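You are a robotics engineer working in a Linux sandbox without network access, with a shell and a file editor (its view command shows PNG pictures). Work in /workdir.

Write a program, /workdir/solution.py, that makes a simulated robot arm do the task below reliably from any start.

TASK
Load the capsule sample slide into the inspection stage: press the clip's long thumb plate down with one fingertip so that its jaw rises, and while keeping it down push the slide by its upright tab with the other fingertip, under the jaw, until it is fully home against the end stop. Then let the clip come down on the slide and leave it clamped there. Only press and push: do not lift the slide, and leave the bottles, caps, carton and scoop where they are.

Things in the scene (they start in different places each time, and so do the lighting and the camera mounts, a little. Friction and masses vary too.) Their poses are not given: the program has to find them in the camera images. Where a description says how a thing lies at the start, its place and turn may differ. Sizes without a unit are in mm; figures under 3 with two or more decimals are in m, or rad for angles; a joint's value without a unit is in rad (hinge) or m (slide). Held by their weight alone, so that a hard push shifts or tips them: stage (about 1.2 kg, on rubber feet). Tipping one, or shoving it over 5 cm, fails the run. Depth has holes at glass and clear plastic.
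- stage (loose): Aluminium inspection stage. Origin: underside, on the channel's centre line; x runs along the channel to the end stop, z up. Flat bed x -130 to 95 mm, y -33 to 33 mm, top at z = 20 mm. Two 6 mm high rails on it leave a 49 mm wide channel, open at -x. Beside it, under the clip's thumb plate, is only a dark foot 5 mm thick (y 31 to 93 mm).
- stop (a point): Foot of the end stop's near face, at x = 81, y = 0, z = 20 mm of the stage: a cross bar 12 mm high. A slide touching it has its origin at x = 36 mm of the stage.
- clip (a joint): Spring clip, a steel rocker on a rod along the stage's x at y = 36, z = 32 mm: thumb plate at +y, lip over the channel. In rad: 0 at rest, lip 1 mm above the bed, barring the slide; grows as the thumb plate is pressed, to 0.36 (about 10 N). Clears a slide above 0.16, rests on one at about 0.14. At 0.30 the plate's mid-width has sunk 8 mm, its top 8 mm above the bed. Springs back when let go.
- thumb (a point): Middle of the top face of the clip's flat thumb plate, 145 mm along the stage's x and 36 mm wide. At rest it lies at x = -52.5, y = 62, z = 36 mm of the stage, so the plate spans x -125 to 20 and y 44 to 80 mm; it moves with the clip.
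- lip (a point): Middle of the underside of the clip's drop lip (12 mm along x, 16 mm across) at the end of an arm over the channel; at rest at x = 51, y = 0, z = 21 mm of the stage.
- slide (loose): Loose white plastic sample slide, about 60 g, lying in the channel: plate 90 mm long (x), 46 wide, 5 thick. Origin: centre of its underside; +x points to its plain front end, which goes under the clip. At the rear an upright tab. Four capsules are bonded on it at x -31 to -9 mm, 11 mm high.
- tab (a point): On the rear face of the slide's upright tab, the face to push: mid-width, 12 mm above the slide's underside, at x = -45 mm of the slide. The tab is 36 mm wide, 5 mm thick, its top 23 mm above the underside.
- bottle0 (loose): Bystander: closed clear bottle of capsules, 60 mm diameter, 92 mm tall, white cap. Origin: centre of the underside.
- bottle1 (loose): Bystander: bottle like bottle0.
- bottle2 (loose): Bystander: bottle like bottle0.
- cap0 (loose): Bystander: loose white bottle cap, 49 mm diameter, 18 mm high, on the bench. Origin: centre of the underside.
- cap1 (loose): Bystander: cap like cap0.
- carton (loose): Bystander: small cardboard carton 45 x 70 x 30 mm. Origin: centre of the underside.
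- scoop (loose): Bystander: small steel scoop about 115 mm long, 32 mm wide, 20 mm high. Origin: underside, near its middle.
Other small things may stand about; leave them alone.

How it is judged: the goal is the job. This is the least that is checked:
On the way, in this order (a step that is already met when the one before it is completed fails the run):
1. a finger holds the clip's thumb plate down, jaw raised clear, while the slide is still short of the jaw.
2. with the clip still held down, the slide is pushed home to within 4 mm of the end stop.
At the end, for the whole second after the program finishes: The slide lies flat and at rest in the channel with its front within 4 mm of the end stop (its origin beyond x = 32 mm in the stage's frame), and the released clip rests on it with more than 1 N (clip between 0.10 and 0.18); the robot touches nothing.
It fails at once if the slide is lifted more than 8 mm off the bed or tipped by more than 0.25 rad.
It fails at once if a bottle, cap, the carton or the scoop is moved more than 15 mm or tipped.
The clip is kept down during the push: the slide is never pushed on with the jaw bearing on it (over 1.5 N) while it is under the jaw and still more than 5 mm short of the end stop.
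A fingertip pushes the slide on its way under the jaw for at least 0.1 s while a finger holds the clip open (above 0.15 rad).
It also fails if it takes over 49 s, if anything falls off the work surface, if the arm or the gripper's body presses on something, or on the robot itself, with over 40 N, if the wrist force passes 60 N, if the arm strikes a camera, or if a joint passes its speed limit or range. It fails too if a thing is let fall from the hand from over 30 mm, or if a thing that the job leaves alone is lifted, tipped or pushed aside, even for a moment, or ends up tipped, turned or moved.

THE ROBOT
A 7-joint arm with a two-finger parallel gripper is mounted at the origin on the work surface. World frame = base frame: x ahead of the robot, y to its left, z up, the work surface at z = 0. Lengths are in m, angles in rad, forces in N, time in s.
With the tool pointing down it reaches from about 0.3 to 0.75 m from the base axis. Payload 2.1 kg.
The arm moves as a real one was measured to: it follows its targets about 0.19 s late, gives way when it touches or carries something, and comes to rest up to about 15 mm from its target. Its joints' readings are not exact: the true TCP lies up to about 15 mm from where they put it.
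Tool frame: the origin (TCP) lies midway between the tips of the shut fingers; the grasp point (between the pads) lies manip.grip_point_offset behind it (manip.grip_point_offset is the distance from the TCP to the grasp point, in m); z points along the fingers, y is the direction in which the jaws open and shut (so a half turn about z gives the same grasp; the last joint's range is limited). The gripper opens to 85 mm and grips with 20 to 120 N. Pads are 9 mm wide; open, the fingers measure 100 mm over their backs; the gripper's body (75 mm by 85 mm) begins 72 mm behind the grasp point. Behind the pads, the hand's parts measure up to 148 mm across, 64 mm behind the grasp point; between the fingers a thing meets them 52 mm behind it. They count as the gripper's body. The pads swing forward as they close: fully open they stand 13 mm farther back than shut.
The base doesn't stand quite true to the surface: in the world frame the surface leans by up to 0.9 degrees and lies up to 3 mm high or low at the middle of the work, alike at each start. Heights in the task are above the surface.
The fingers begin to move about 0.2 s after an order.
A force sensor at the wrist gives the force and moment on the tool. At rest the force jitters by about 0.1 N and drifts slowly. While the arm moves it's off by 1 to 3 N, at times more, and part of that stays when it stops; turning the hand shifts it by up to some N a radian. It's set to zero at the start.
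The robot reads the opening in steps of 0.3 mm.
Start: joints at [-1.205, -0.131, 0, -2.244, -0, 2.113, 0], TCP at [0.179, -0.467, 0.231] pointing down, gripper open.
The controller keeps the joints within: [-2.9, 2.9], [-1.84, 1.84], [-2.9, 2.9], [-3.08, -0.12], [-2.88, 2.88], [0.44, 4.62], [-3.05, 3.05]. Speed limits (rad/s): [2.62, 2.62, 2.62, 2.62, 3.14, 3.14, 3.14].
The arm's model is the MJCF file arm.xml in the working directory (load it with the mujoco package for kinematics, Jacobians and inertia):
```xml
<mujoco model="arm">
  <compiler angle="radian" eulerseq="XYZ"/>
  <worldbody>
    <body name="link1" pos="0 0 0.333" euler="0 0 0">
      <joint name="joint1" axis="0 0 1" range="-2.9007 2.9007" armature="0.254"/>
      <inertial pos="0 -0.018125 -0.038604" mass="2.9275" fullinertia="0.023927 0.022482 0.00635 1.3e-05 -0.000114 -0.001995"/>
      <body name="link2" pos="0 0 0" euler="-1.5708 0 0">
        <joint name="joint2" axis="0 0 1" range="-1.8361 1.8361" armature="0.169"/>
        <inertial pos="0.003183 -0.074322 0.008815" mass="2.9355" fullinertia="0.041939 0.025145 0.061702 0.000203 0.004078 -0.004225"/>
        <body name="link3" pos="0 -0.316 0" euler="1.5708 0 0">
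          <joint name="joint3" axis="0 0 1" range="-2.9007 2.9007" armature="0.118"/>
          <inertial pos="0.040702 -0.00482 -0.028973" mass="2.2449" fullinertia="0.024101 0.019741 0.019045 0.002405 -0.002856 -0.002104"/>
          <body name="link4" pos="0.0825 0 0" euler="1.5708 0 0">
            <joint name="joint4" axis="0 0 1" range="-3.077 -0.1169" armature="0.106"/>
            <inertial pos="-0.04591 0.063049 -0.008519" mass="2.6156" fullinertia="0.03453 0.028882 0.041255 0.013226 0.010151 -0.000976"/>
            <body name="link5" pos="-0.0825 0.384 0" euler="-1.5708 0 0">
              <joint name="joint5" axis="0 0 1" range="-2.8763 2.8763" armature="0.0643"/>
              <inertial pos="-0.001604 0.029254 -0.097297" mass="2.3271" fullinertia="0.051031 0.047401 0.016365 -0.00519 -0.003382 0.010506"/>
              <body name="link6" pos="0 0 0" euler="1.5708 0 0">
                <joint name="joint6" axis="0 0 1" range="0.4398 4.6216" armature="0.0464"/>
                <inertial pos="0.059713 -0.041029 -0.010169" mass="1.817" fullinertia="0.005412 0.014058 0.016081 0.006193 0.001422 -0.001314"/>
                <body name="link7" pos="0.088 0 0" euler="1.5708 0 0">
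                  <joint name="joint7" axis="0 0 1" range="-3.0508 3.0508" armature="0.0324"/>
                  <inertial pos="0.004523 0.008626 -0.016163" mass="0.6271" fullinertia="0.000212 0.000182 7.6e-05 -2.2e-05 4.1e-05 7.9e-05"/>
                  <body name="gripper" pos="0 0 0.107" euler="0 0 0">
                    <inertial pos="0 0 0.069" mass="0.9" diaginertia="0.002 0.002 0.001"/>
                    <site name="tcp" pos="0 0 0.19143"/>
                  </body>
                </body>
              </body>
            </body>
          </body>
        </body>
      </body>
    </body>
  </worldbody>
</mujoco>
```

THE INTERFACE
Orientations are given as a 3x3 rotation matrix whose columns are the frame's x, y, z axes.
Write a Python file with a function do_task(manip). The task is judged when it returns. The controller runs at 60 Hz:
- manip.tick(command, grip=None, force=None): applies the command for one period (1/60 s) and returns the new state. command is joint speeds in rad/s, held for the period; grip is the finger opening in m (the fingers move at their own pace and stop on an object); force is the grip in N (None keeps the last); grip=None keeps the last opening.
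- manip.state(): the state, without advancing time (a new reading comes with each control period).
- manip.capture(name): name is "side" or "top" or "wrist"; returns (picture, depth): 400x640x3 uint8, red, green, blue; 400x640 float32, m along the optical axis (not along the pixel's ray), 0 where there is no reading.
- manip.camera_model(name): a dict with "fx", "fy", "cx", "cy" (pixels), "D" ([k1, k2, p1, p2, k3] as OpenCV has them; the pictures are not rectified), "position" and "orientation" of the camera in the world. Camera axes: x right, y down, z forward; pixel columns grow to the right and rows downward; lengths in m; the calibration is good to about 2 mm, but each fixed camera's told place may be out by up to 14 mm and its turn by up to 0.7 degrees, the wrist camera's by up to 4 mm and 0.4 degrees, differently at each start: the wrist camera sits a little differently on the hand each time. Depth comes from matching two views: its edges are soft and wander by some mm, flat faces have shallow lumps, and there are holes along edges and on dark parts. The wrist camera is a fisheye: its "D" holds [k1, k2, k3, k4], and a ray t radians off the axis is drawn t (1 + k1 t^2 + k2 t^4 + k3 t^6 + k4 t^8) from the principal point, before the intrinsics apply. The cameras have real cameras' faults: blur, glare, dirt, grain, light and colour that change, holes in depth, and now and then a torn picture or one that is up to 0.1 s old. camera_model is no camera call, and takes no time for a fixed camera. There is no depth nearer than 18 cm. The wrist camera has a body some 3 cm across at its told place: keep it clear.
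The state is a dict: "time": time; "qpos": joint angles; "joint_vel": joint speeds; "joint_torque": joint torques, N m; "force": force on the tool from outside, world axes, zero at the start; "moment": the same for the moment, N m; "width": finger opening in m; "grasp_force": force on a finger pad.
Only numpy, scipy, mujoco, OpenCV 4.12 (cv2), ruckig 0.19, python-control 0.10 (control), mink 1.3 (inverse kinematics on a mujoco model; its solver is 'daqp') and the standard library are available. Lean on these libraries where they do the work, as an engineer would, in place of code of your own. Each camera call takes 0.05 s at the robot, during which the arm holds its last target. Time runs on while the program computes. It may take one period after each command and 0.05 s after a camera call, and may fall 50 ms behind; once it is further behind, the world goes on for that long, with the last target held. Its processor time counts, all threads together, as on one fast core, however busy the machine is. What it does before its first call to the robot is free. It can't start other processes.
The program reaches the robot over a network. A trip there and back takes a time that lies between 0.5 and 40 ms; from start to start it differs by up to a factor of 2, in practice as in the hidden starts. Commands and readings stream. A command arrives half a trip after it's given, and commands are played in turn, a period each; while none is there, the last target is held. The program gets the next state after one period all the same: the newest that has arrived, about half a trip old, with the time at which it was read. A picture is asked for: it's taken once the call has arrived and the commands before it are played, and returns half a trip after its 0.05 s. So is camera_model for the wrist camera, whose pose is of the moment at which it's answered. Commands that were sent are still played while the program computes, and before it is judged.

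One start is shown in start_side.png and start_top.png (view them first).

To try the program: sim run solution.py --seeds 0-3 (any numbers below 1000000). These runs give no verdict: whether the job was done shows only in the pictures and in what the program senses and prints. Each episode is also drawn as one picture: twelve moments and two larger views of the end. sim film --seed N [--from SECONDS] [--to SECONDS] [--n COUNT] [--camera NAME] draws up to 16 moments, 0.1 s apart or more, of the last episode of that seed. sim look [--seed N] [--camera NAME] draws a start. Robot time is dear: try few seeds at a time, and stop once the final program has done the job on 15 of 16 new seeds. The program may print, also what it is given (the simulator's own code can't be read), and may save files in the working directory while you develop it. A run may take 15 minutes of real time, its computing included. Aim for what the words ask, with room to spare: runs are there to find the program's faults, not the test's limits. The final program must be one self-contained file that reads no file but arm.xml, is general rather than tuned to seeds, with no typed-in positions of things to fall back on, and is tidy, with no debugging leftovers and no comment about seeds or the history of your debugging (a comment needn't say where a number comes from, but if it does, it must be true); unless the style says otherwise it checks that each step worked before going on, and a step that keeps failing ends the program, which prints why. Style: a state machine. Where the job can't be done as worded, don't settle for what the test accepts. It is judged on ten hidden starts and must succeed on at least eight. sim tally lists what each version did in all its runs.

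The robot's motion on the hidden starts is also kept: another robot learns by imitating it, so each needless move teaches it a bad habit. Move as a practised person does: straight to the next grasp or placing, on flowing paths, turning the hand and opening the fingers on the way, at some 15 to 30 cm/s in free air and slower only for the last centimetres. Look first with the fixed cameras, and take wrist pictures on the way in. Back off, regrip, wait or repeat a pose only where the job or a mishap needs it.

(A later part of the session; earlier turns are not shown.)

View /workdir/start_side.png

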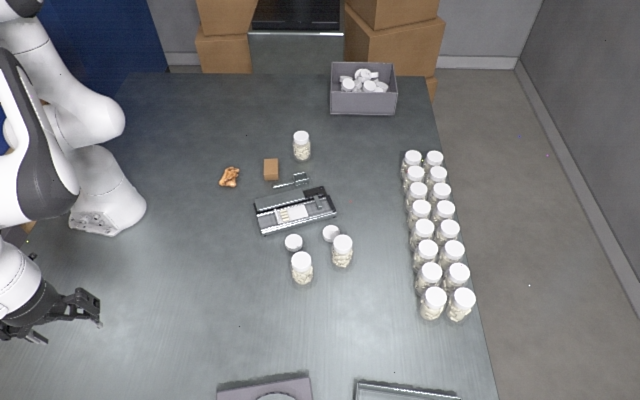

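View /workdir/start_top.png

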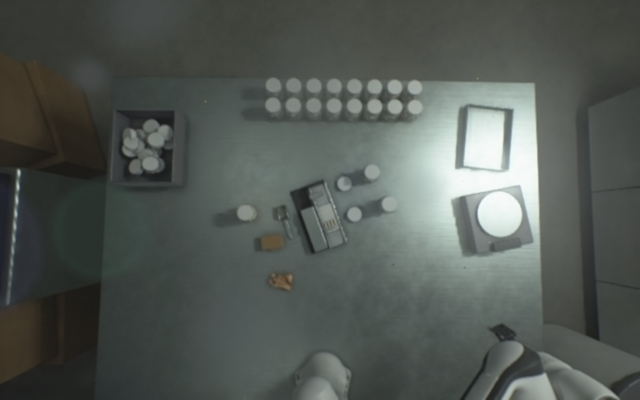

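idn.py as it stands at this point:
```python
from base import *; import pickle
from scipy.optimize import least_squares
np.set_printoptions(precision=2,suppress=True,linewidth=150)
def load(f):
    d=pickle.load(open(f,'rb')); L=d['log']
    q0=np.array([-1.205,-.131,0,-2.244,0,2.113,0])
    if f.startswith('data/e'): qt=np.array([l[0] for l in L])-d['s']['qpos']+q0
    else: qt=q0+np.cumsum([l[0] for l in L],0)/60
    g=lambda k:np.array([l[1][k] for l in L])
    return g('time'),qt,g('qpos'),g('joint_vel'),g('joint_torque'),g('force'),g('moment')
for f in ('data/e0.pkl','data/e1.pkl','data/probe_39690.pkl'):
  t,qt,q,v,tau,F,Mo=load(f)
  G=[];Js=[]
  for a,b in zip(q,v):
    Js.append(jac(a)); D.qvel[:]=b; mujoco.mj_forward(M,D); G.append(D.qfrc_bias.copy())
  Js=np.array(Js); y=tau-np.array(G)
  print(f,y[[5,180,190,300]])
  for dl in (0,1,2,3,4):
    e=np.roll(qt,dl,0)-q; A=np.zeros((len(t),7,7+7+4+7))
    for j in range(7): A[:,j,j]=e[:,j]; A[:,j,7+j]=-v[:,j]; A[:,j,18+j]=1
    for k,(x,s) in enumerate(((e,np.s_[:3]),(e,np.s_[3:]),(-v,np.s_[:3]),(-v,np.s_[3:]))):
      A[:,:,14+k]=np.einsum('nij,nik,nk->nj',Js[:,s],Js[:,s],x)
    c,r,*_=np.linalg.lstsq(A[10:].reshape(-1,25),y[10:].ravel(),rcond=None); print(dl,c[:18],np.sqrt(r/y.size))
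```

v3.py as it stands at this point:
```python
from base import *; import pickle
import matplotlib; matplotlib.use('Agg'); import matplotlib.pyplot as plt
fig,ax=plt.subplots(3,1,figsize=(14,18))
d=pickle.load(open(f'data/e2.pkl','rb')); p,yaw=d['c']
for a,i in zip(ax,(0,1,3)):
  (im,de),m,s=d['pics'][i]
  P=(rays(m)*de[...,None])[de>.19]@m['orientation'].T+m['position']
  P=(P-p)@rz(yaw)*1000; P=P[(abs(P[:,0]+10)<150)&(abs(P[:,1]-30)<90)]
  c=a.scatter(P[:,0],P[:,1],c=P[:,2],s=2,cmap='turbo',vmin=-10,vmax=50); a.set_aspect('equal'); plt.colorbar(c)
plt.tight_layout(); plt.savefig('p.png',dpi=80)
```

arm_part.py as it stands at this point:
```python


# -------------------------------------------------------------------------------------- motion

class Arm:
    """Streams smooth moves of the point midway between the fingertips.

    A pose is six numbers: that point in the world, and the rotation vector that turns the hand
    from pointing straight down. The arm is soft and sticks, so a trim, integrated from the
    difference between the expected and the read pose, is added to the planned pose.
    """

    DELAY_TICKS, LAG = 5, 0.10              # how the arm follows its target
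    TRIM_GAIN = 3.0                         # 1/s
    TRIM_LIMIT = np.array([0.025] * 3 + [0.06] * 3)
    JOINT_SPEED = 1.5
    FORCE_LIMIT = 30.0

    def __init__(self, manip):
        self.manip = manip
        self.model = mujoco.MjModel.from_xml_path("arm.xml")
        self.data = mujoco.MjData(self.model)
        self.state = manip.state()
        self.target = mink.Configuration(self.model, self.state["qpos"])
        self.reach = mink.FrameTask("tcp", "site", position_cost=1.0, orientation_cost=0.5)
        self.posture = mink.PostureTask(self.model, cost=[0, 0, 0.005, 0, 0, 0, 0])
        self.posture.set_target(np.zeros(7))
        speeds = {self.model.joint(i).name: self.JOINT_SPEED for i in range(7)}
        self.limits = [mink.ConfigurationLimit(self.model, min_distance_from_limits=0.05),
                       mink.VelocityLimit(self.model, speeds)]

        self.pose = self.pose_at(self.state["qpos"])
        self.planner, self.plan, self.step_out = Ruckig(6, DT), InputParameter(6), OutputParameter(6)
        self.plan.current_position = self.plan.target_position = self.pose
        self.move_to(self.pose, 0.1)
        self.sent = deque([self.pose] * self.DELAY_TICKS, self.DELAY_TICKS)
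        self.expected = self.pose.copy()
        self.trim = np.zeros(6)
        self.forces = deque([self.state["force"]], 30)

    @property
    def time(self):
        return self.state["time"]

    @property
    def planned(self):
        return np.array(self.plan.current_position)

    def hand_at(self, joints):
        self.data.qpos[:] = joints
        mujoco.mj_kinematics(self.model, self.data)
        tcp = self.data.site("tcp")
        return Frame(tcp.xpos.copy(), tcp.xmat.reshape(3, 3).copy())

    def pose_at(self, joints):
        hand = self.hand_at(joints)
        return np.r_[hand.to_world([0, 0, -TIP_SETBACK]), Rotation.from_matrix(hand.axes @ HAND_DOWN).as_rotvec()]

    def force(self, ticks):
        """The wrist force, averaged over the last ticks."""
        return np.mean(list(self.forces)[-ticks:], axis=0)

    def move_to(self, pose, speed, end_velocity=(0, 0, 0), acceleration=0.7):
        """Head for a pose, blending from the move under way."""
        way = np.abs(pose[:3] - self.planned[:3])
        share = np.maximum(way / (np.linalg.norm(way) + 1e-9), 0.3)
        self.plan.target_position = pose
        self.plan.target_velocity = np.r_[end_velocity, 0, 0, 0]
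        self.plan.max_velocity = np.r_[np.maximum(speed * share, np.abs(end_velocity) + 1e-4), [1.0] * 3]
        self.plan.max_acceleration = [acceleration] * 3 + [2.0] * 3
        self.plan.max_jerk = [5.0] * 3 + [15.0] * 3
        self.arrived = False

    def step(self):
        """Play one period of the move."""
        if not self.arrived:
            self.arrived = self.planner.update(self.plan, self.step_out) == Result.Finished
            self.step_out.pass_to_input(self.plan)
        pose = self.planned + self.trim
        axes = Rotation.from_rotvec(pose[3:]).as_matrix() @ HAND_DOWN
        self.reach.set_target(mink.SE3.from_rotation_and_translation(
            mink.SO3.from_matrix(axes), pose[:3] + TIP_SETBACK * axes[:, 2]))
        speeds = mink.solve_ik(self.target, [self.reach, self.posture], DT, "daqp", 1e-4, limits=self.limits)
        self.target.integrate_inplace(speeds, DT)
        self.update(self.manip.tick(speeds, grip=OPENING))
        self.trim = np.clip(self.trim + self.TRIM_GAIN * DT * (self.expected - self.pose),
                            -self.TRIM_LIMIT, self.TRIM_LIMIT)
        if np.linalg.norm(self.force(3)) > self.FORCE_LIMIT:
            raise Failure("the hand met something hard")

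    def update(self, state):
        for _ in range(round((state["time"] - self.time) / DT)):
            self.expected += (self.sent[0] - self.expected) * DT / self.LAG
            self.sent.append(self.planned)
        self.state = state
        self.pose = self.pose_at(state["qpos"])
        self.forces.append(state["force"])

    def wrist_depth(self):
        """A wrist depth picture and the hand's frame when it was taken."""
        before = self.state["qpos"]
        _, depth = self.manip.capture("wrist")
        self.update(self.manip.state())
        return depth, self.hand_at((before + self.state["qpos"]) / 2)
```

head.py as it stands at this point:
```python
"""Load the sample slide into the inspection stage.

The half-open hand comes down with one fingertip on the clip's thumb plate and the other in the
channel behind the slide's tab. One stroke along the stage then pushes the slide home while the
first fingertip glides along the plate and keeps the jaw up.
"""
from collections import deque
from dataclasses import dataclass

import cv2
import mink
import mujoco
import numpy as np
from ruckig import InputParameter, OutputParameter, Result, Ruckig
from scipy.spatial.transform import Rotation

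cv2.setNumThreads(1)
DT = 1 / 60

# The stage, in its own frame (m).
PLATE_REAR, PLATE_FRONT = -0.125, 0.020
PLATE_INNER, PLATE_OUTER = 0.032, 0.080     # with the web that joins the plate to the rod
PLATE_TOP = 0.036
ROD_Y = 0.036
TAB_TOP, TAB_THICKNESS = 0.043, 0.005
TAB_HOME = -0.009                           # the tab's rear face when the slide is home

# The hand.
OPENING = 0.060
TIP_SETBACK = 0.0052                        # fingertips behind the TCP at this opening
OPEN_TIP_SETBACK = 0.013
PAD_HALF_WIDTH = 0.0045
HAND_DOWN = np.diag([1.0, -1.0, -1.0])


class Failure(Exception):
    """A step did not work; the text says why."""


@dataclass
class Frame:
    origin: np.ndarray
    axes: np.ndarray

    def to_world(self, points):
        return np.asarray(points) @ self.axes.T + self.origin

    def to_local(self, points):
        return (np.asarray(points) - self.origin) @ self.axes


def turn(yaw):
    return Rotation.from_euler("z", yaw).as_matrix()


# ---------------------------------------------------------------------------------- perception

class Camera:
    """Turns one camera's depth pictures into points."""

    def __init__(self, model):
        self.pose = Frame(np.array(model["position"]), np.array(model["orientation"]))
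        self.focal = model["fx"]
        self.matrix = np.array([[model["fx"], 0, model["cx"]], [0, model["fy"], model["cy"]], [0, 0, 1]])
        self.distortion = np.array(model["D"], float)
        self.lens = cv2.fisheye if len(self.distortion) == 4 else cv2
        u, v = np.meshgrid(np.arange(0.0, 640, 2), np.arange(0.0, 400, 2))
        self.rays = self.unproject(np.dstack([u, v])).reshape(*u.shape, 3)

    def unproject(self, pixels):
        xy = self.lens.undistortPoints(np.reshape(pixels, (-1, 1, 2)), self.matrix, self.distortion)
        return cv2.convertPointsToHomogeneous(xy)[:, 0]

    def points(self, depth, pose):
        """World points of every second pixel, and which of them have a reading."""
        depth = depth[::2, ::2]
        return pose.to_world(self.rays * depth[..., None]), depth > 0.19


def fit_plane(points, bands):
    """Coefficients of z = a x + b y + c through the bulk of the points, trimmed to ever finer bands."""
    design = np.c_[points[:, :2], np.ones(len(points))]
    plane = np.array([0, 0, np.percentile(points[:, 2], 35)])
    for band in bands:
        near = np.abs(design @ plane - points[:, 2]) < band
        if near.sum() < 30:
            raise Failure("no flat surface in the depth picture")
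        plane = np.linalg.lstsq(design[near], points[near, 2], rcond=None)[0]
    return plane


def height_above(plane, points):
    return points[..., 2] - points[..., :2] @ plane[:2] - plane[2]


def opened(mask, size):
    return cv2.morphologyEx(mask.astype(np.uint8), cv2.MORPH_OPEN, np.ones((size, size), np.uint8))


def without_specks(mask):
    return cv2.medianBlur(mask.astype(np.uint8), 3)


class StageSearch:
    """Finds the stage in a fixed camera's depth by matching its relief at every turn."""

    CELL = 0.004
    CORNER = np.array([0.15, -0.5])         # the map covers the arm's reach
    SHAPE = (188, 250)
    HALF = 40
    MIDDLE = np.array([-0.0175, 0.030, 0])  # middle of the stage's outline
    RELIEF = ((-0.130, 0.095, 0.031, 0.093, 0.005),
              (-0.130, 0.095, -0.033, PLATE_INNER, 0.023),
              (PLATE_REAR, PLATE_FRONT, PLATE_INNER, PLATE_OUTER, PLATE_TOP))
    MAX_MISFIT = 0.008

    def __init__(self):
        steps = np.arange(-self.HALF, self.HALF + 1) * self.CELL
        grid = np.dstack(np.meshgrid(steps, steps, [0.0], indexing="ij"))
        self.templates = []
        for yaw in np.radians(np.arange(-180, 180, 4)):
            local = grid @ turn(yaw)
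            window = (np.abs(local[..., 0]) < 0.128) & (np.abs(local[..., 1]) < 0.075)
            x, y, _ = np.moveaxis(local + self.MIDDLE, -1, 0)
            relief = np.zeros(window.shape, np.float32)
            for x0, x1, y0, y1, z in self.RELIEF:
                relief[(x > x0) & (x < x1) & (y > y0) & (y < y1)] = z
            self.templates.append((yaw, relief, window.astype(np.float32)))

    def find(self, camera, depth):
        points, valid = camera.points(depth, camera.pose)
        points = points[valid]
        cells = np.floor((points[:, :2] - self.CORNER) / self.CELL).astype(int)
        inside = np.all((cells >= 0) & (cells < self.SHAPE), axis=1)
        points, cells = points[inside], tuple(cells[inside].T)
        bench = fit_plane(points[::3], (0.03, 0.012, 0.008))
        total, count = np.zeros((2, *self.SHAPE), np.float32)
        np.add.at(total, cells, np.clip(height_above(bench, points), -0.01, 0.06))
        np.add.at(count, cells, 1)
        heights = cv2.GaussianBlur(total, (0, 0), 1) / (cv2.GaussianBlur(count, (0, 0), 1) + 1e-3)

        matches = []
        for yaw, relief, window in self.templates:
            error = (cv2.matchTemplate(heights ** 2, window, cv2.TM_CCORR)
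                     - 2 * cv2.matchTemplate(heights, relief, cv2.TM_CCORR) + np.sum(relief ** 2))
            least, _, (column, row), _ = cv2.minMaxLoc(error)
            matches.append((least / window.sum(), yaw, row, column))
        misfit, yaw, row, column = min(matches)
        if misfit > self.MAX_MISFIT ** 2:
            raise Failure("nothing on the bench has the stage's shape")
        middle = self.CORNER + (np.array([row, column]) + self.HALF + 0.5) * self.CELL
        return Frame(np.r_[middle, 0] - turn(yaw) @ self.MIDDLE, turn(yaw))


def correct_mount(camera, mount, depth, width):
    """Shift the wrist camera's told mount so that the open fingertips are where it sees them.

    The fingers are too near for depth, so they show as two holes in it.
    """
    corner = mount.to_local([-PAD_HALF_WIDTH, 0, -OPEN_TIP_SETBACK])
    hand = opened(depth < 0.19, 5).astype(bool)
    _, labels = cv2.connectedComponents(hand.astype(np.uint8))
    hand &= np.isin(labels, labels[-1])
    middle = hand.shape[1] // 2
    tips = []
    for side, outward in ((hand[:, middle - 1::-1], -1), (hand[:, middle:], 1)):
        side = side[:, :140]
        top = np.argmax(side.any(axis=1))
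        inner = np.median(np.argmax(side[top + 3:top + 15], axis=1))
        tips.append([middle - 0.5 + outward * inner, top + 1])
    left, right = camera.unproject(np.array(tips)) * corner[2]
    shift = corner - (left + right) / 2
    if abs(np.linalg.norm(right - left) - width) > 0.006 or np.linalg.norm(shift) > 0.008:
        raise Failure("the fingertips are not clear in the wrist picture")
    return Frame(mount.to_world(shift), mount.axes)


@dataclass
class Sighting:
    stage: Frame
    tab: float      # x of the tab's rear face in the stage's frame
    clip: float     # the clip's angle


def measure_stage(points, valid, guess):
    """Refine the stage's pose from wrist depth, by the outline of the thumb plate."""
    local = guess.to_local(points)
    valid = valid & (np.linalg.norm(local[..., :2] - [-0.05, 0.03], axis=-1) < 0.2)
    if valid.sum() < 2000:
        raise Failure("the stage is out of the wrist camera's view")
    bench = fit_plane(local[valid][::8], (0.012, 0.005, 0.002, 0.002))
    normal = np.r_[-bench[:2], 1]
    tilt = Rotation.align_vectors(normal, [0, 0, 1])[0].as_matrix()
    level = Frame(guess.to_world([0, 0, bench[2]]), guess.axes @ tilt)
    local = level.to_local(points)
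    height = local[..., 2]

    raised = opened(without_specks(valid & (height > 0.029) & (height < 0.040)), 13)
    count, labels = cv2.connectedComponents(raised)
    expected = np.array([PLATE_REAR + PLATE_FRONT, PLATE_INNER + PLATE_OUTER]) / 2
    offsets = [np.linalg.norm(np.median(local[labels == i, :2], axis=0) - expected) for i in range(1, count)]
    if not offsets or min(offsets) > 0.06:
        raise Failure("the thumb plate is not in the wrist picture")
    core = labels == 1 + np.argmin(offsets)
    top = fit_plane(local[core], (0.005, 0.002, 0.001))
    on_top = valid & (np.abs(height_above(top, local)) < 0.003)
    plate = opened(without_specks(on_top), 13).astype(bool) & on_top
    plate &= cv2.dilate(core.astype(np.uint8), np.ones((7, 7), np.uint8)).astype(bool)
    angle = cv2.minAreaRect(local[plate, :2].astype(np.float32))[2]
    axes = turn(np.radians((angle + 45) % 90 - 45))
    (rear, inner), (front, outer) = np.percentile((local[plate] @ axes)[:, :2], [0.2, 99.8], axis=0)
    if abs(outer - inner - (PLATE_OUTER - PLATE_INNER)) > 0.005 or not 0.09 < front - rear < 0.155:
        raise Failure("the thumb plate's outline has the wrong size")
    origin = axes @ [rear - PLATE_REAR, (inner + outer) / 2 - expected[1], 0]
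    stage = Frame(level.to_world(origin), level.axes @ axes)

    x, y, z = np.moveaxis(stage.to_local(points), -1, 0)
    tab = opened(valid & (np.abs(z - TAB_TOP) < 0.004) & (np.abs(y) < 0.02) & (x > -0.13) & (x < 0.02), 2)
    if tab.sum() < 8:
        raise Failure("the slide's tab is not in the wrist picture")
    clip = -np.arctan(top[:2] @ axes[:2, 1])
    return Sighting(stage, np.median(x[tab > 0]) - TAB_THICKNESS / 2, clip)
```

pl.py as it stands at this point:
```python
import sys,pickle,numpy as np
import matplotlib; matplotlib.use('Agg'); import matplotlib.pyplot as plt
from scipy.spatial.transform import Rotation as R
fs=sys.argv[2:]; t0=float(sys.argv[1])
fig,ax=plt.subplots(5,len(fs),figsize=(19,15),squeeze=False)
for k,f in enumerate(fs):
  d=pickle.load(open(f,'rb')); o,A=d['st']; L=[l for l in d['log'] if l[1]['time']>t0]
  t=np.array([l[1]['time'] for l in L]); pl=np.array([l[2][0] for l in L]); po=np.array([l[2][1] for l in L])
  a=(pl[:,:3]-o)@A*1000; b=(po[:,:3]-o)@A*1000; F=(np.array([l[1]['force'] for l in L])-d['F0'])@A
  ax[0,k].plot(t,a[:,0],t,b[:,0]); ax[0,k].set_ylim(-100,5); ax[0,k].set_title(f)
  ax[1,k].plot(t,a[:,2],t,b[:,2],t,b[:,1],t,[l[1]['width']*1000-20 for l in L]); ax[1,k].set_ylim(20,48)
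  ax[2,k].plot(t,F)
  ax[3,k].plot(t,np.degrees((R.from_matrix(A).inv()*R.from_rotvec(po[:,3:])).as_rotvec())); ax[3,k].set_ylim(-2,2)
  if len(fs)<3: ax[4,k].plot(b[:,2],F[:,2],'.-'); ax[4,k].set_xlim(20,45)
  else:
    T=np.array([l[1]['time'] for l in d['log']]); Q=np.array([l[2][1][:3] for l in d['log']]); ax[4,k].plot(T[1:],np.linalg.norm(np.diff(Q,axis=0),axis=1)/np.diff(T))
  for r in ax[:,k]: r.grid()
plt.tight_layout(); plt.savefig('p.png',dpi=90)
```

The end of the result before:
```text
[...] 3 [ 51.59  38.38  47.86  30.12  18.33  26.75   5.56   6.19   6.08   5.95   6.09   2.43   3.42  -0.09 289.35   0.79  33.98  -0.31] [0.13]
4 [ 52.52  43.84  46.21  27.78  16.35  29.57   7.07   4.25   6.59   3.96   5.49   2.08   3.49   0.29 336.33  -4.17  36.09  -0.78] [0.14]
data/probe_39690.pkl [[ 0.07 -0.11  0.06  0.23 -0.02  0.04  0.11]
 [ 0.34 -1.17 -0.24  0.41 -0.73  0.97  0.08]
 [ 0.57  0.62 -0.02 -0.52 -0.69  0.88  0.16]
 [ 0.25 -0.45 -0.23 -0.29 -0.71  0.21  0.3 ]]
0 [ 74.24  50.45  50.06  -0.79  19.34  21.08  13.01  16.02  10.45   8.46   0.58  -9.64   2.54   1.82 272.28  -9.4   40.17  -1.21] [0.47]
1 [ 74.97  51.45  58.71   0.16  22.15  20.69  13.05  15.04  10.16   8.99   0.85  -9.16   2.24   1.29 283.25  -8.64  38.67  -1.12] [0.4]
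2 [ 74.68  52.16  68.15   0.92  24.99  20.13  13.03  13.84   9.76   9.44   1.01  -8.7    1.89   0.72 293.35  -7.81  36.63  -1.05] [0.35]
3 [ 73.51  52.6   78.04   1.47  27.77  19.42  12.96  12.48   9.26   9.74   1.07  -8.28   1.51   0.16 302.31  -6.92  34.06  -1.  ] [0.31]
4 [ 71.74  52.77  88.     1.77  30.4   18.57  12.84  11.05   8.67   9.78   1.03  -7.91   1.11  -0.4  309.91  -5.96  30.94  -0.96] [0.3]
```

```bash
cd /workdir; cat > sur.py <<'E'
import numpy as np, mujoco, pickle, re
xml=open('arm.xml').read().replace('<worldbody>','<option timestep="0.00208333333" gravity="0 0 0" integrator="implicitfast"/><worldbody>')
xml=xml.replace('<site name="tcp" pos="0 0 0.19143"/>','<site name="tcp" pos="0 0 0.19143"/><site name="fl"/>')
Q0=np.array([-1.205,-.131,0,-2.244,0,2.113,0])
P0=np.r_[40,30,50,25,35,25,10, 4,6,5,5,3,2,1, 400,15,37,2, .4,.6,.6,1.2,.7,.9,.25]
class Sur:
    def __init__(s,P,xml=xml):
        s.m=m=mujoco.MjModel.from_xml_string(xml); s.d=mujoco.MjData(m); s.P=P
        m.dof_damping[:7]=P[7:14]; m.dof_frictionloss[:7]=P[18:25]; m.dof_solimp[:7,:2]=.999; m.dof_solref[:7,0]=.005
        s.d.qpos[:7]=Q0; s.J=np.zeros((6,m.nv)); s.kx=np.repeat(P[14:16],3); s.kd=np.repeat(P[16:18],3); mujoco.mj_forward(m,s.d); s.fl=m.site('fl').id; s.tcp=m.site('tcp').id; s.Jt=np.zeros((6,m.nv))
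    def period(s,qt,w=None):
        m,d=s.m,s.d; mujoco.mj_jacSite(m,d,s.J[:3],s.J[3:],s.fl); J=s.J[:,:7]
        K=np.diag(s.P[:7])+J.T@(s.kx[:,None]*J); B=J.T@(s.kd[:,None]*J); ex=0
        if w is not None: mujoco.mj_jacSite(m,d,s.Jt[:3],s.Jt[3:],s.tcp); ex=s.Jt[:3,:7].T@w
        for _ in range(8):
            d.qfrc_applied[:7]=K@(qt-d.qpos[:7])-B@d.qvel[:7]+ex; mujoco.mj_step(m,d)
        return d.qpos[:7].copy()
if __name__=='__main__':
    from scipy.optimize import least_squares
    from multiprocessing import Pool
    np.set_printoptions(precision=2,suppress=True,linewidth=150)
    logs=[]
    for f,n in (('data/e0.pkl',480),('data/e2.pkl',480),('data/probe_39690.pkl',300),('data/probe_69856.pkl',340)):
        d=pickle.load(open(f,'rb')); L=d['log'][:n]
        qt=np.array([l[0] for l in L])-d['s']['qpos']+Q0 if 'probe' not in f else Q0+np.cumsum([l[0] for l in L],0)/60
        logs.append((np.array([l[1]['time'] for l in L]),qt,np.array([l[1]['qpos'] for l in L])))
    def res(x,dl):
        out=[]
        for t,qt,q in logs:
            S=Sur(P0*np.exp(x)); k=np.round((t-t[0])*60).astype(int); seq=qt[np.searchsorted(k,np.arange(k[-1]+1),side='right')-1]
            seq=np.vstack([[Q0]*dl,seq]) ; o=np.array([S.period(a) for a in seq])
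            out.append((o[k]-q+q[0]-Q0).ravel())
        return np.r_[np.concatenate(out),x*.01]
    def fit(dl):
        r=least_squares(res,np.zeros(25),args=(dl,),diff_step=None,x_scale=.3,max_nfev=10,jac=lambda x,dl:(lambda r0:np.array([(res(x+.02*e,dl)-r0)/.02 for e in np.eye(25)]).T)(res(x,dl)))
        return dl,np.sqrt(np.mean(r.fun**2)),P0*np.exp(r.x)
    R=Pool(4).map(fit,(1,2,3,4))
    for r in R: print(r[0],r[1]*1000,r[2])
    pickle.dump(min(R,key=lambda r:r[1]),open('data/sur.pk','wb'))
E
time OMP_NUM_THREADS=1 python sur.py
```

```text
1 2.978994926090083 [ 32.09  19.46  44.18   8.75  20.18  14.26   5.74   6.53   5.39   9.06   2.56   3.36   2.28   1.04 223.34   5.02  33.22   1.07   0.57   0.4    0.46
   0.48   0.4    0.34   0.12]
2 2.5911529599107914 [ 35.13  21.73  48.01  10.45  23.67  17.59   5.85   6.61   5.66   8.99   3.01   3.66   2.61   0.99 256.72   5.59  34.4    1.09   0.61   0.45   0.53
   0.54   0.46   0.42   0.13]
3 2.3042766252652225 [ 38.01  24.42  51.63  12.72  28.11  21.83   6.15   6.56   5.97   8.75   3.58   4.     2.98   0.97 298.91   6.44  35.75   1.14   0.64   0.51   0.6
   0.61   0.54   0.51   0.14]
4 2.1497612726598687 [ 39.06  27.65  53.12  15.75  32.88  26.89   6.73   6.12   6.33   8.02   4.24   4.25   3.34   0.97 352.05   7.45  37.37   1.2    0.66   0.58   0.66
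   0.7    0.62   0.62   0.15]

real	0m30.972s
user	1m59.902s
sys	0m0.456s
```

```bash
cd /workdir; python - <<'E'
s=open('arm_part.py').read()
s=s.replace('''        before = self.state["qpos"]
        _, depth = self.manip.capture("wrist")
        self.update(self.manip.state())
        return depth, self.hand_at((before + self.state["qpos"]) / 2)
''','''        before = self.state
        _, depth = self.manip.capture("wrist")
        self.update(self.manip.state())
        share = 1 - CAPTURE_TIME / max(self.time - before["time"], CAPTURE_TIME)
        return depth, self.hand_at(before["qpos"] + share * (self.state["qpos"] - before["qpos"]))
''')
s=s.replace('''    TRIM_GAIN = 3.0                         # 1/s
''','''    TRIM_GAIN = 3.0                         # 1/s
    ERROR_GAIN = 0.6
''')
s=s.replace("pose = self.planned + self.trim\n","pose = self.planned + self.trim + self.ERROR_GAIN * (self.expected - self.pose)\n")
open('arm_part.py','w').write(s)
s=open('head.py').read()
s=s.replace("DT = 1 / 60\n","DT = 1 / 60\nCAPTURE_TIME = 0.05\n")
open('head.py','w').write(s)
E
cat > task_part.py <<'E'


# ----------------------------------------------------------------------------------------- task

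class LoadSlide:
    """The state machine. Each state does its step, checks it and returns the next state."""

    HAND_Y = 0.034                          # one fingertip mid-channel, the other mid-plate
    FINGER_REACH = 0.008                    # from the finger's middle to the tab when they touch
    TAB_GAP = 0.010
    FIRST_LOOK = (-0.090, 0.150)            # x and z of the fingertips in the stage's frame
    SECOND_LOOK_Z = 0.090
    LAST_LOOK = (-0.035, 0.125)

    TOUCH_FORCE, SPRING_FORCE, FULL_FORCE = 1.5, 4.0, 9.5
    PRESS_DEPTH = 0.0082                    # opens the clip to about 0.28 rad
    LEAST_DEPTH = 0.0060
    STOP_FORCE = 1.5                        # over the fingertip's drag on the plate
    JAM_FORCE = 14.0
    HOME_TOLERANCE = 0.003
    CLAMPED = (0.09, 0.19)

    TRIES = 3
    LAST_TRY_TIME = 34.0

    def __init__(self, manip, search):
        self.manip, self.search = manip, search
        self.arm = Arm(manip)
        self.wrist = self.mount = self.stage = self.tab = None
        self.free_force = self.touch_z = None

    def run(self):
        state, tries = self.find_stage, 1
        while state:
            try:
                state = state()
            except Failure as failure:
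                print(f"{state.__name__} failed: {failure}")
                self.get_clear()
                if tries == self.TRIES or self.arm.time > self.LAST_TRY_TIME:
                    print("giving up: the slide is not loaded")
                    return
                tries += 1
                state = self.find_stage if self.stage is None else self.approach
        print("the slide is home and clamped")

    # States

    def find_stage(self):
        model = self.manip.camera_model("wrist")
        self.wrist = Camera(model)
        depth, hand = self.arm.wrist_depth()
        self.mount = Frame(hand.to_local(self.wrist.pose.origin), hand.axes.T @ self.wrist.pose.axes)
        try:
            self.mount = correct_mount(self.wrist, self.mount, depth, self.arm.state["width"])
        except Failure as failure:
            print(f"keeping the wrist camera's told place: {failure}")
        try:
            self.stage = self.search_with("top")
        except Failure:
            self.stage = self.search_with("side")
        return self.approach

    def approach(self):
        """Swing over the stage and turn into the descent, measuring it twice on the way down."""
        self.head_for(*self.FIRST_LOOK, speed=0.30, end_velocity=(0, 0, -0.08))
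        self.finish_move()
        first = self.look()
        self.head_for(self.landing_x(), self.SECOND_LOOK_Z, speed=0.15, end_velocity=(0, 0, -0.07))
        self.finish_move()
        second = self.look()
        if abs(second.tab - first.tab) > 0.005:
            raise Failure("two pictures disagree about the tab")
        return self.press

    def press(self):
        """Come down until the plate is felt, then sink it far enough to raise the jaw."""
        arm, x = self.arm, self.landing_x()
        self.head_for(x, PLATE_TOP + 0.012, speed=0.10, end_velocity=(0, 0, -0.025))
        self.finish_move()
        self.free_force = arm.force(20)
        self.head_for(x, PLATE_TOP - 0.018, speed=0.025)
        self.touch_z = self.tip()[2]
        while self.load()[2] < self.SPRING_FORCE:
            if self.load()[2] < self.TOUCH_FORCE:
                self.touch_z = self.tip()[2]
            if self.tip()[2] < PLATE_TOP - 0.012:
                raise Failure("the thumb plate is not under the finger")
            arm.step()
        self.head_for(x, self.touch_z - self.PRESS_DEPTH, speed=0.025)
        deadline = arm.time + 2.0
        while self.touch_z - self.tip()[2] < self.LEAST_DEPTH:
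            if self.load()[2] > self.FULL_FORCE + 3 or arm.time > deadline:
                raise Failure("the thumb plate does not go down")
            arm.step()
        return self.push

    def push(self):
        """Stroke along the stage, plate held down, until the slide stalls on the end stop."""
        arm, z = self.arm, self.touch_z - self.PRESS_DEPTH
        home = TAB_HOME - self.FINGER_REACH
        self.head_for(home - 0.004, z, speed=0.05, end_velocity=(0.015, 0, 0), acceleration=0.2)
        track, drag, creeping = deque(maxlen=7), deque([0.0], 20), False
        while True:
            arm.step()
            if arm.arrived:
                if creeping:
                    raise Failure("no end stop was felt")
                self.head_for(home + 0.015, z, speed=0.015)
                creeping = True
            (x, _, height), load = self.tip(), self.load()
            track.append(x)
            if self.touch_z - height < self.LEAST_DEPTH - 0.001 or load[2] < self.TOUCH_FORCE:
                raise Failure("the clip is not held down")
            stalled = x - track[0] < 0.0005
            if not stalled:
                drag.append(-load[0])
            elif x > home - 0.008 and -load[0] > np.median(drag) + self.STOP_FORCE:
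                return self.release
            if -load[0] > self.JAM_FORCE:
                raise Failure("the slide jams short of the end stop")

    def release(self):
        self.let_go()
        return self.check

    def check(self):
        seen = self.look()
        if seen.tab < TAB_HOME - self.HOME_TOLERANCE:
            raise Failure(f"the slide is {1000 * (TAB_HOME - seen.tab):.0f} mm short of the end stop")
        if not self.CLAMPED[0] < seen.clip < self.CLAMPED[1]:
            raise Failure(f"the clip stands at {seen.clip:.2f} rad, not on the slide")
        return None

    # Helpers

    def search_with(self, name):
        return self.search.find(Camera(self.manip.camera_model(name)), self.manip.capture(name)[1])

    def look(self):
        """Measure the stage with the wrist camera; a bad picture is taken again."""
        for tries_left in (2, 1, 0):
            depth, hand = self.arm.wrist_depth()
            pose = Frame(hand.to_world(self.mount.origin), hand.axes @ self.mount.axes)
            try:
                seen = measure_stage(*self.wrist.points(depth, pose), self.stage)
            except Failure:
                if not tries_left:
                    raise
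            else:
                self.stage, self.tab = seen.stage, seen.tab
                return seen

    def let_go(self):
        """Take the finger off the tab, so that it cannot drag the slide up, then rise."""
        arm = self.arm
        x, _, z = self.stage.to_local(arm.planned[:3])
        self.head_for(x - 0.030, z, speed=0.10)
        while self.load()[0] < 0 and not arm.arrived:
            arm.step()
        self.head_for(*self.LAST_LOOK, speed=0.20)
        self.finish_move()

    def get_clear(self):
        if self.stage is not None:
            self.let_go()

    def landing_x(self):
        return max(self.tab - self.FINGER_REACH - self.TAB_GAP, PLATE_REAR + PAD_HALF_WIDTH)

    def tip(self):
        return self.stage.to_local(self.arm.pose[:3])

    def load(self):
        """The force on the fingers, along the stage's axes."""
        return (self.arm.force(3) - self.free_force) @ self.stage.axes

    def head_for(self, x, z, speed, end_velocity=(0, 0, 0), acceleration=0.7):
        pose = np.r_[self.stage.to_world([x, self.HAND_Y, z]), Rotation.from_matrix(self.stage.axes).as_rotvec()]
        self.arm.move_to(pose, speed, self.stage.axes @ end_velocity, acceleration)

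    def finish_move(self):
        while not self.arm.arrived:
            self.arm.step()


STAGE_SEARCH = StageSearch()


def do_task(manip):
    LoadSlide(manip, STAGE_SEARCH).run()
E
cat head.py arm_part.py task_part.py > solution.py
cat > fake.py <<'E'
"""Own surrogate of arm + stage, for tuning the servo offline (perception replaced by noisy truth)."""
import sys,pickle,numpy as np,mujoco,collections
import solution as S, sur
_,_,P=pickle.load(open('data/sur.pk','rb'))
def scene(x,y,yaw,sx,mup,mus):
    xml=sur.xml.replace('<site name="fl"/>',f'<site name="fl"/>'+''.join(f'<geom name="f{i}" type="box" size=".0075 .00375 .02" pos="0 {s*.03375} {.19143-.0052-.02}" friction="{mup}" priority="1" solref=".005 1" mass="0"/>' for i,s in enumerate((1,-1))))
    xml=xml.replace('gravity="0 0 0"','cone="elliptic" impratio="10"').replace('<body name="link','<body gravcomp="1" name="link').replace('<body name="gripper"','<body gravcomp="1" name="gripper"')
    def box(x0,x1,y0,y1,z0,z1,e=''): return f'<geom type="box" pos="{(x0+x1)/2e3} {(y0+y1)/2e3} {(z0+z1)/2e3}" size="{(x1-x0)/2e3} {(y1-y0)/2e3} {(z1-z0)/2e3}" solref=".005 1" {e}/>'
    f='friction=".3"'
    c,s=np.cos(yaw),np.sin(yaw)
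    w=f'''<geom type="plane" size="2 2 1" friction="{mus}" priority="1" solref=".005 1"/>
<body name="stage" pos="{x} {y} 0" euler="0 0 {yaw}"><freejoint/>{box(-130,95,-33,93,0,5,'mass=".4"')}{box(-130,95,-33,33,5,20,'mass=".7" '+f)}{box(-130,95,24.5,33,20,26,'mass=".02" '+f)}{box(-130,95,-33,-24.5,20,26,'mass=".02" '+f)}{box(81,91,-24,24,20,32,'mass=".02" '+f)}
<body name="clip" pos="0 .036 .032"><joint name="clip" axis="-1 0 0" range="0 .36" stiffness=".5" springref="-.14" damping=".005" armature="2e-5" frictionloss=".005" solreflimit=".005 1"/>{box(-125,20,0,44,1,4,'mass=".02" '+f)}{box(45,57,-44,-28,-11,4,'mass=".02" '+f)}</body></body>
<body name="slide" pos="{x+c*sx} {y+s*sx} .02" euler="0 0 {yaw}"><freejoint/>{box(-45,45,-23,23,0,5,'mass=".05" '+f)}{box(-45,-40,-18,18,5,23,'mass=".01" '+f)}</body></worldbody>'''
    return xml.replace('</worldbody>',w)
class Fake:
    def __init__(s,seed):
        s.r=r=np.random.default_rng(seed); s.par=(r.uniform(.48,.65),r.uniform(-.15,.2),r.uniform(-.45,.45),r.uniform(-.035,-.012),r.uniform(.6,1.1),r.uniform(.6,.9))
        s.s=sur.Sur(P*np.r_[np.ones(18),r.uniform(.8,1.3,7)],scene(*s.par)); s.m,s.d=s.s.m,s.s.d; s.q=sur.Q0.copy(); s.buf=collections.deque([s.q]*(4+r.integers(0,3))); s.t=0; s.log=[]; s.truth=[]; s.extra=None; s.b=np.zeros(3)
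        s.f=[s.m.geom(n).id for n in('f0','f1')]; s.adv()
    def adv(s):
        s.buf.append(s.q.copy()); s.s.period(s.buf.popleft()); s.t+=1/60; F=np.zeros(3); c6=np.zeros(6); d=s.d
        for i,c in enumerate(d.contact):
            for g,sg in ((c.geom1,-1),(c.geom2,1)):
                if g in s.f: mujoco.mj_contactForce(s.m,d,i,c6); F+=sg*c.frame.reshape(3,3).T@c6[:3]
        s.b=.7*s.b+s.r.normal(size=3)*(.05+min(.8,1.5*np.linalg.norm(d.qvel[:7])))
        s.st=dict(time=s.t,qpos=d.qpos[:7].copy(),force=F+s.b,width=.06)
        st=s.stage(); s.truth.append(np.r_[s.t,d.joint('clip').qpos,st.to_local(d.body('slide').xpos),st.origin,st.to_local(d.body('slide').xpos+d.body('slide').xmat.reshape(3,3)@[-.045,0,0])[2]])
    def stage(s): b=s.d.body('stage'); return S.Frame(b.xpos.copy(),b.xmat.reshape(3,3).copy())
    def state(s): return s.st
    def tick(s,c,grip=None):
        s.q=s.q+c/60; s.adv(); s.log.append((c,s.st,s.extra())); return s.st
    def capture(s,n):
        for _ in range(4): s.adv()
        return None,None
class T(S.LoadSlide):
    def find_stage(s):
        st=s.manip.stage(); r=s.manip.r; s.stage=S.Frame(st.origin+r.normal(size=3)*[.01,.01,0]-[0,0,.007],st.axes@S.turn(r.normal()*.04)); s.off=r.normal(size=3)*.0015; return s.approach
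    def look(s):
        s.arm.wrist_depth(); st=s.manip.stage(); tr=s.manip.truth[-1]
        s.stage=S.Frame(st.origin+s.off,st.axes); s.tab=tr[2]-.045; return S.Sighting(s.stage,s.tab,tr[1])
def one(seed,save=False):
    m=Fake(seed); t=T(m,None); a=t.arm; m.extra=lambda:(a.planned,a.pose,a.trim.copy()); t.run()
    tr=np.array(m.truth); under=(tr[:,2]>-.002)&(tr[:,2]<.0345); F=np.array([l[1]['force'] for l in m.log])@t.stage.axes
    y=np.array([t.stage.to_local(l[2][1][:3]) for l in m.log]); y=y[y[:,2]<.045,1]-.034
    print(seed,'mu',np.round(m.par[4:],2),'T %.1f clip %.2f..%.2f slide %.1f lift %.1f shift %.1f Fx %.1f Fz %.1f y %.1f..%.1f'%(m.t,tr[under,1].min() if under.any() else 0,tr[:,1].max(),tr[-1,2]*1e3,(tr[:,8].max()-.02)*1e3,np.linalg.norm(tr[-1,5:8]-tr[0,5:8])*1e3,-F[:,0].min(),F[:,2].max(),y.min()*1e3,y.max()*1e3))
    if save: pickle.dump(dict(log=m.log,st=(t.stage.origin,t.stage.axes),F0=t.free_force),open(f'data/f{seed}.pkl','wb'))
if __name__=='__main__':
    for kv in sys.argv[2:]: exec('S.'+kv)
    for s in range(int(sys.argv[1])): one(s,s<3)
E
OMP_NUM_THREADS=1 python fake.py 8 && python pl.py 2 data/f[012].pkl
```

View /workdir/p.png

```text
push failed: the clip is not held down
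push failed: the clip is not held down
press failed: the thumb plate does not go down
giving up: the slide is not loaded
0 mu [1.01 0.87] T 19.5 clip -0.01..0.36 slide 35.8 lift 1.2 shift 0.1 Fx 15.1 Fz 16.7 y -5.8..11.3
the slide is home and clamped
1 mu [0.76 0.73] T 9.1 clip 0.22..0.28 slide 36.0 lift 0.0 shift 0.1 Fx 8.7 Fz 11.1 y -6.6..3.0
push failed: the clip is not held down
push failed: the slide jams short of the end stop
Traceback (most recent call last):
  File "/workdir/solution.py", line 365, in run
    state = state()
  File "/workdir/solution.py", line 450, in push
    raise Failure("the slide jams short of the end stop")
solution.Failure: the slide jams short of the end stop

During handling of the above exception, another exception occurred:

Traceback (most recent call last):
  File "/workdir/fake.py", line 50, in <module>
    for s in range(int(sys.argv[1])): one(s,s<3)
                                      ~~~^^^^^^^
  File "/workdir/fake.py", line 43, in one
    m=Fake(seed); t=T(m,None); a=t.arm; m.extra=lambda:(a.planned,a.pose,a.trim.copy()); t.run()
                                                                                         ~~~~~^^
  File "/workdir/solution.py", line 368, in run
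    self.get_clear()
    ~~~~~~~~~~~~~~^^
  File "/workdir/solution.py", line 495, in get_clear
    self.let_go()
    ~~~~~~~~~~~^^
  File "/workdir/solution.py", line 489, in let_go
    arm.step()
    ~~~~~~~~^^
  File "/workdir/solution.py", line 313, in step
    raise Failure("the hand met something hard")
solution.Failure: the hand met something hard
```

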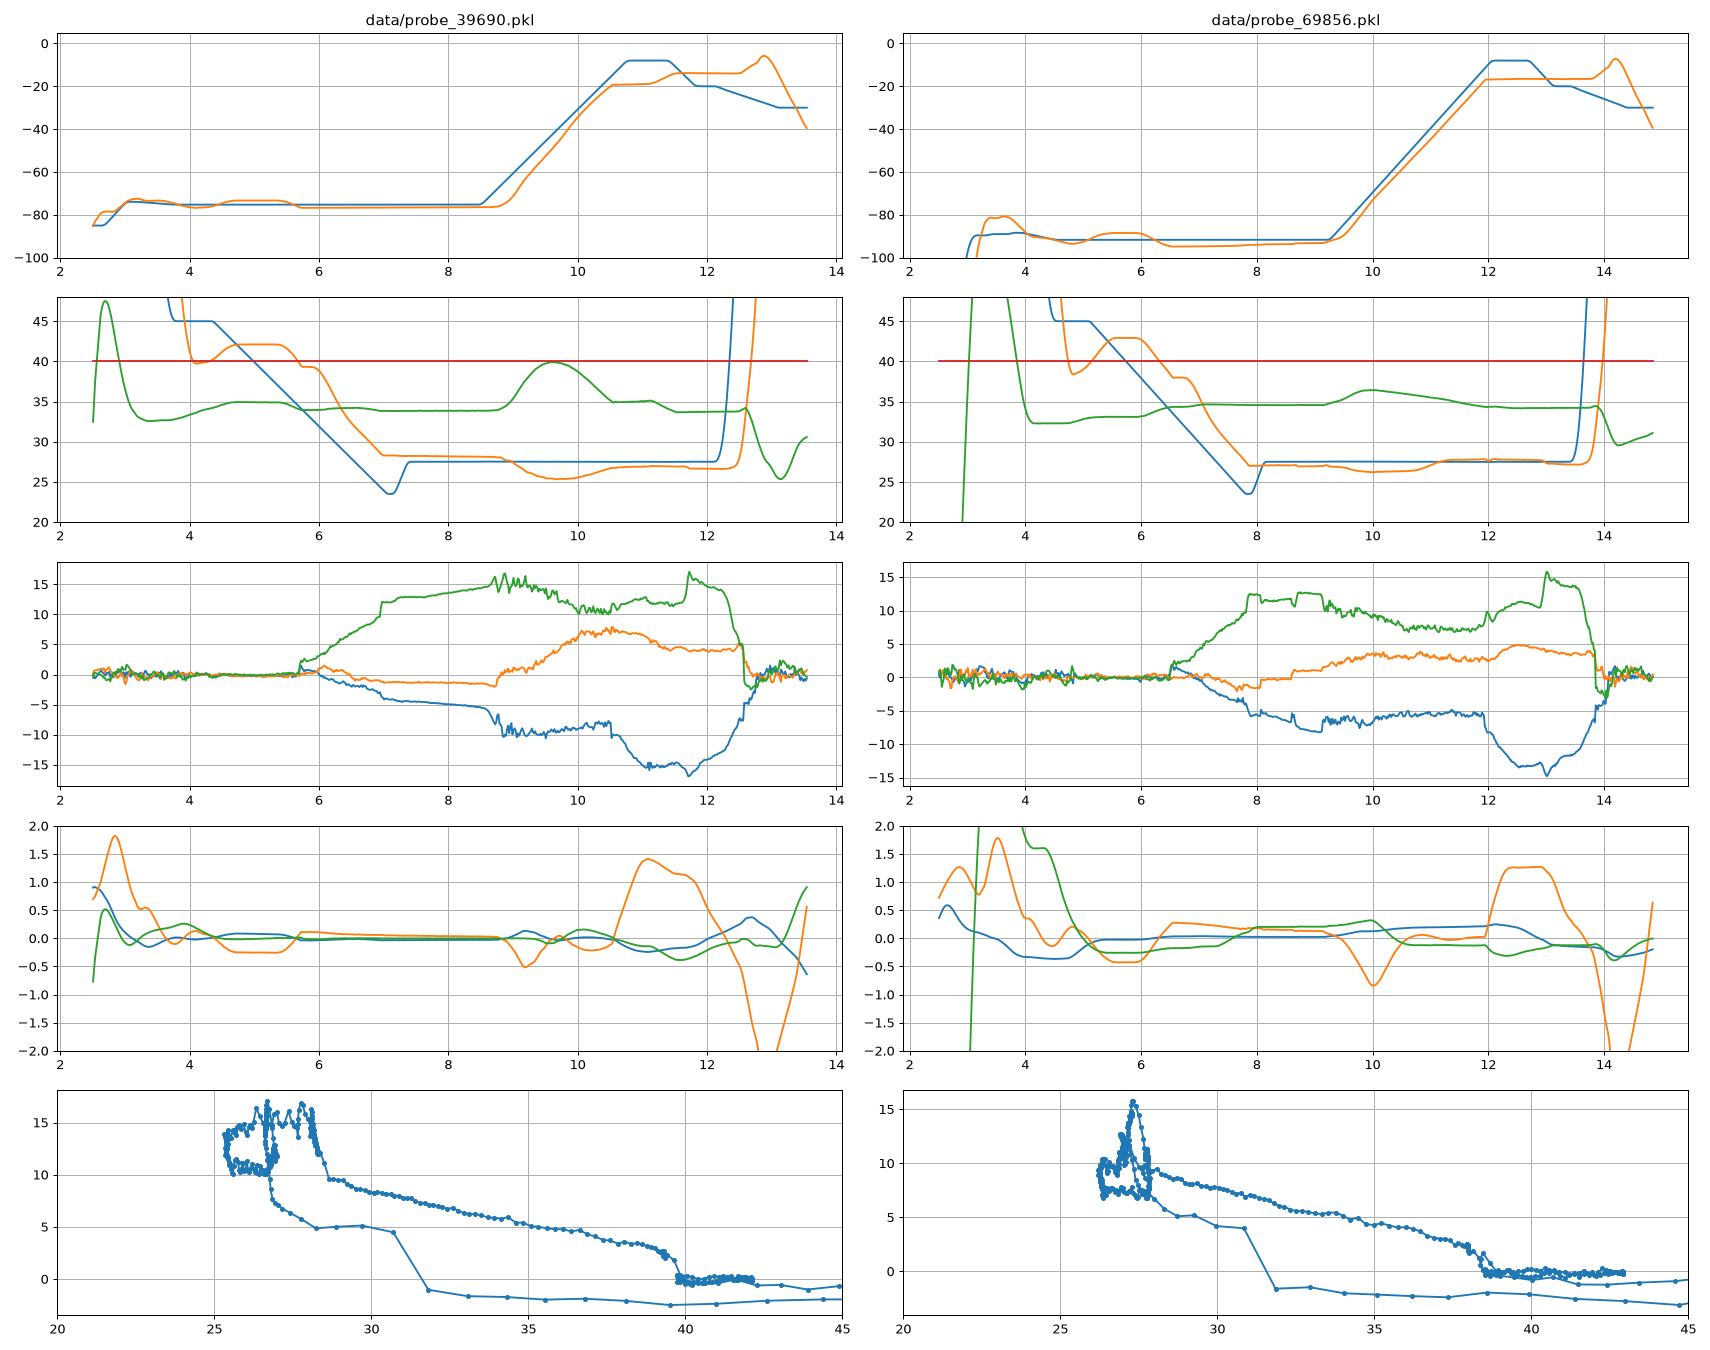

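```bash
cd /workdir; sed -i "s/if l\[1\]\['time'\]>t0\]/if t0<l[1]['time']<t0+8]/" pl.py; python pl.py 2 data/f[01].pkl data/f1.pkl
```

View /workdir/p.png

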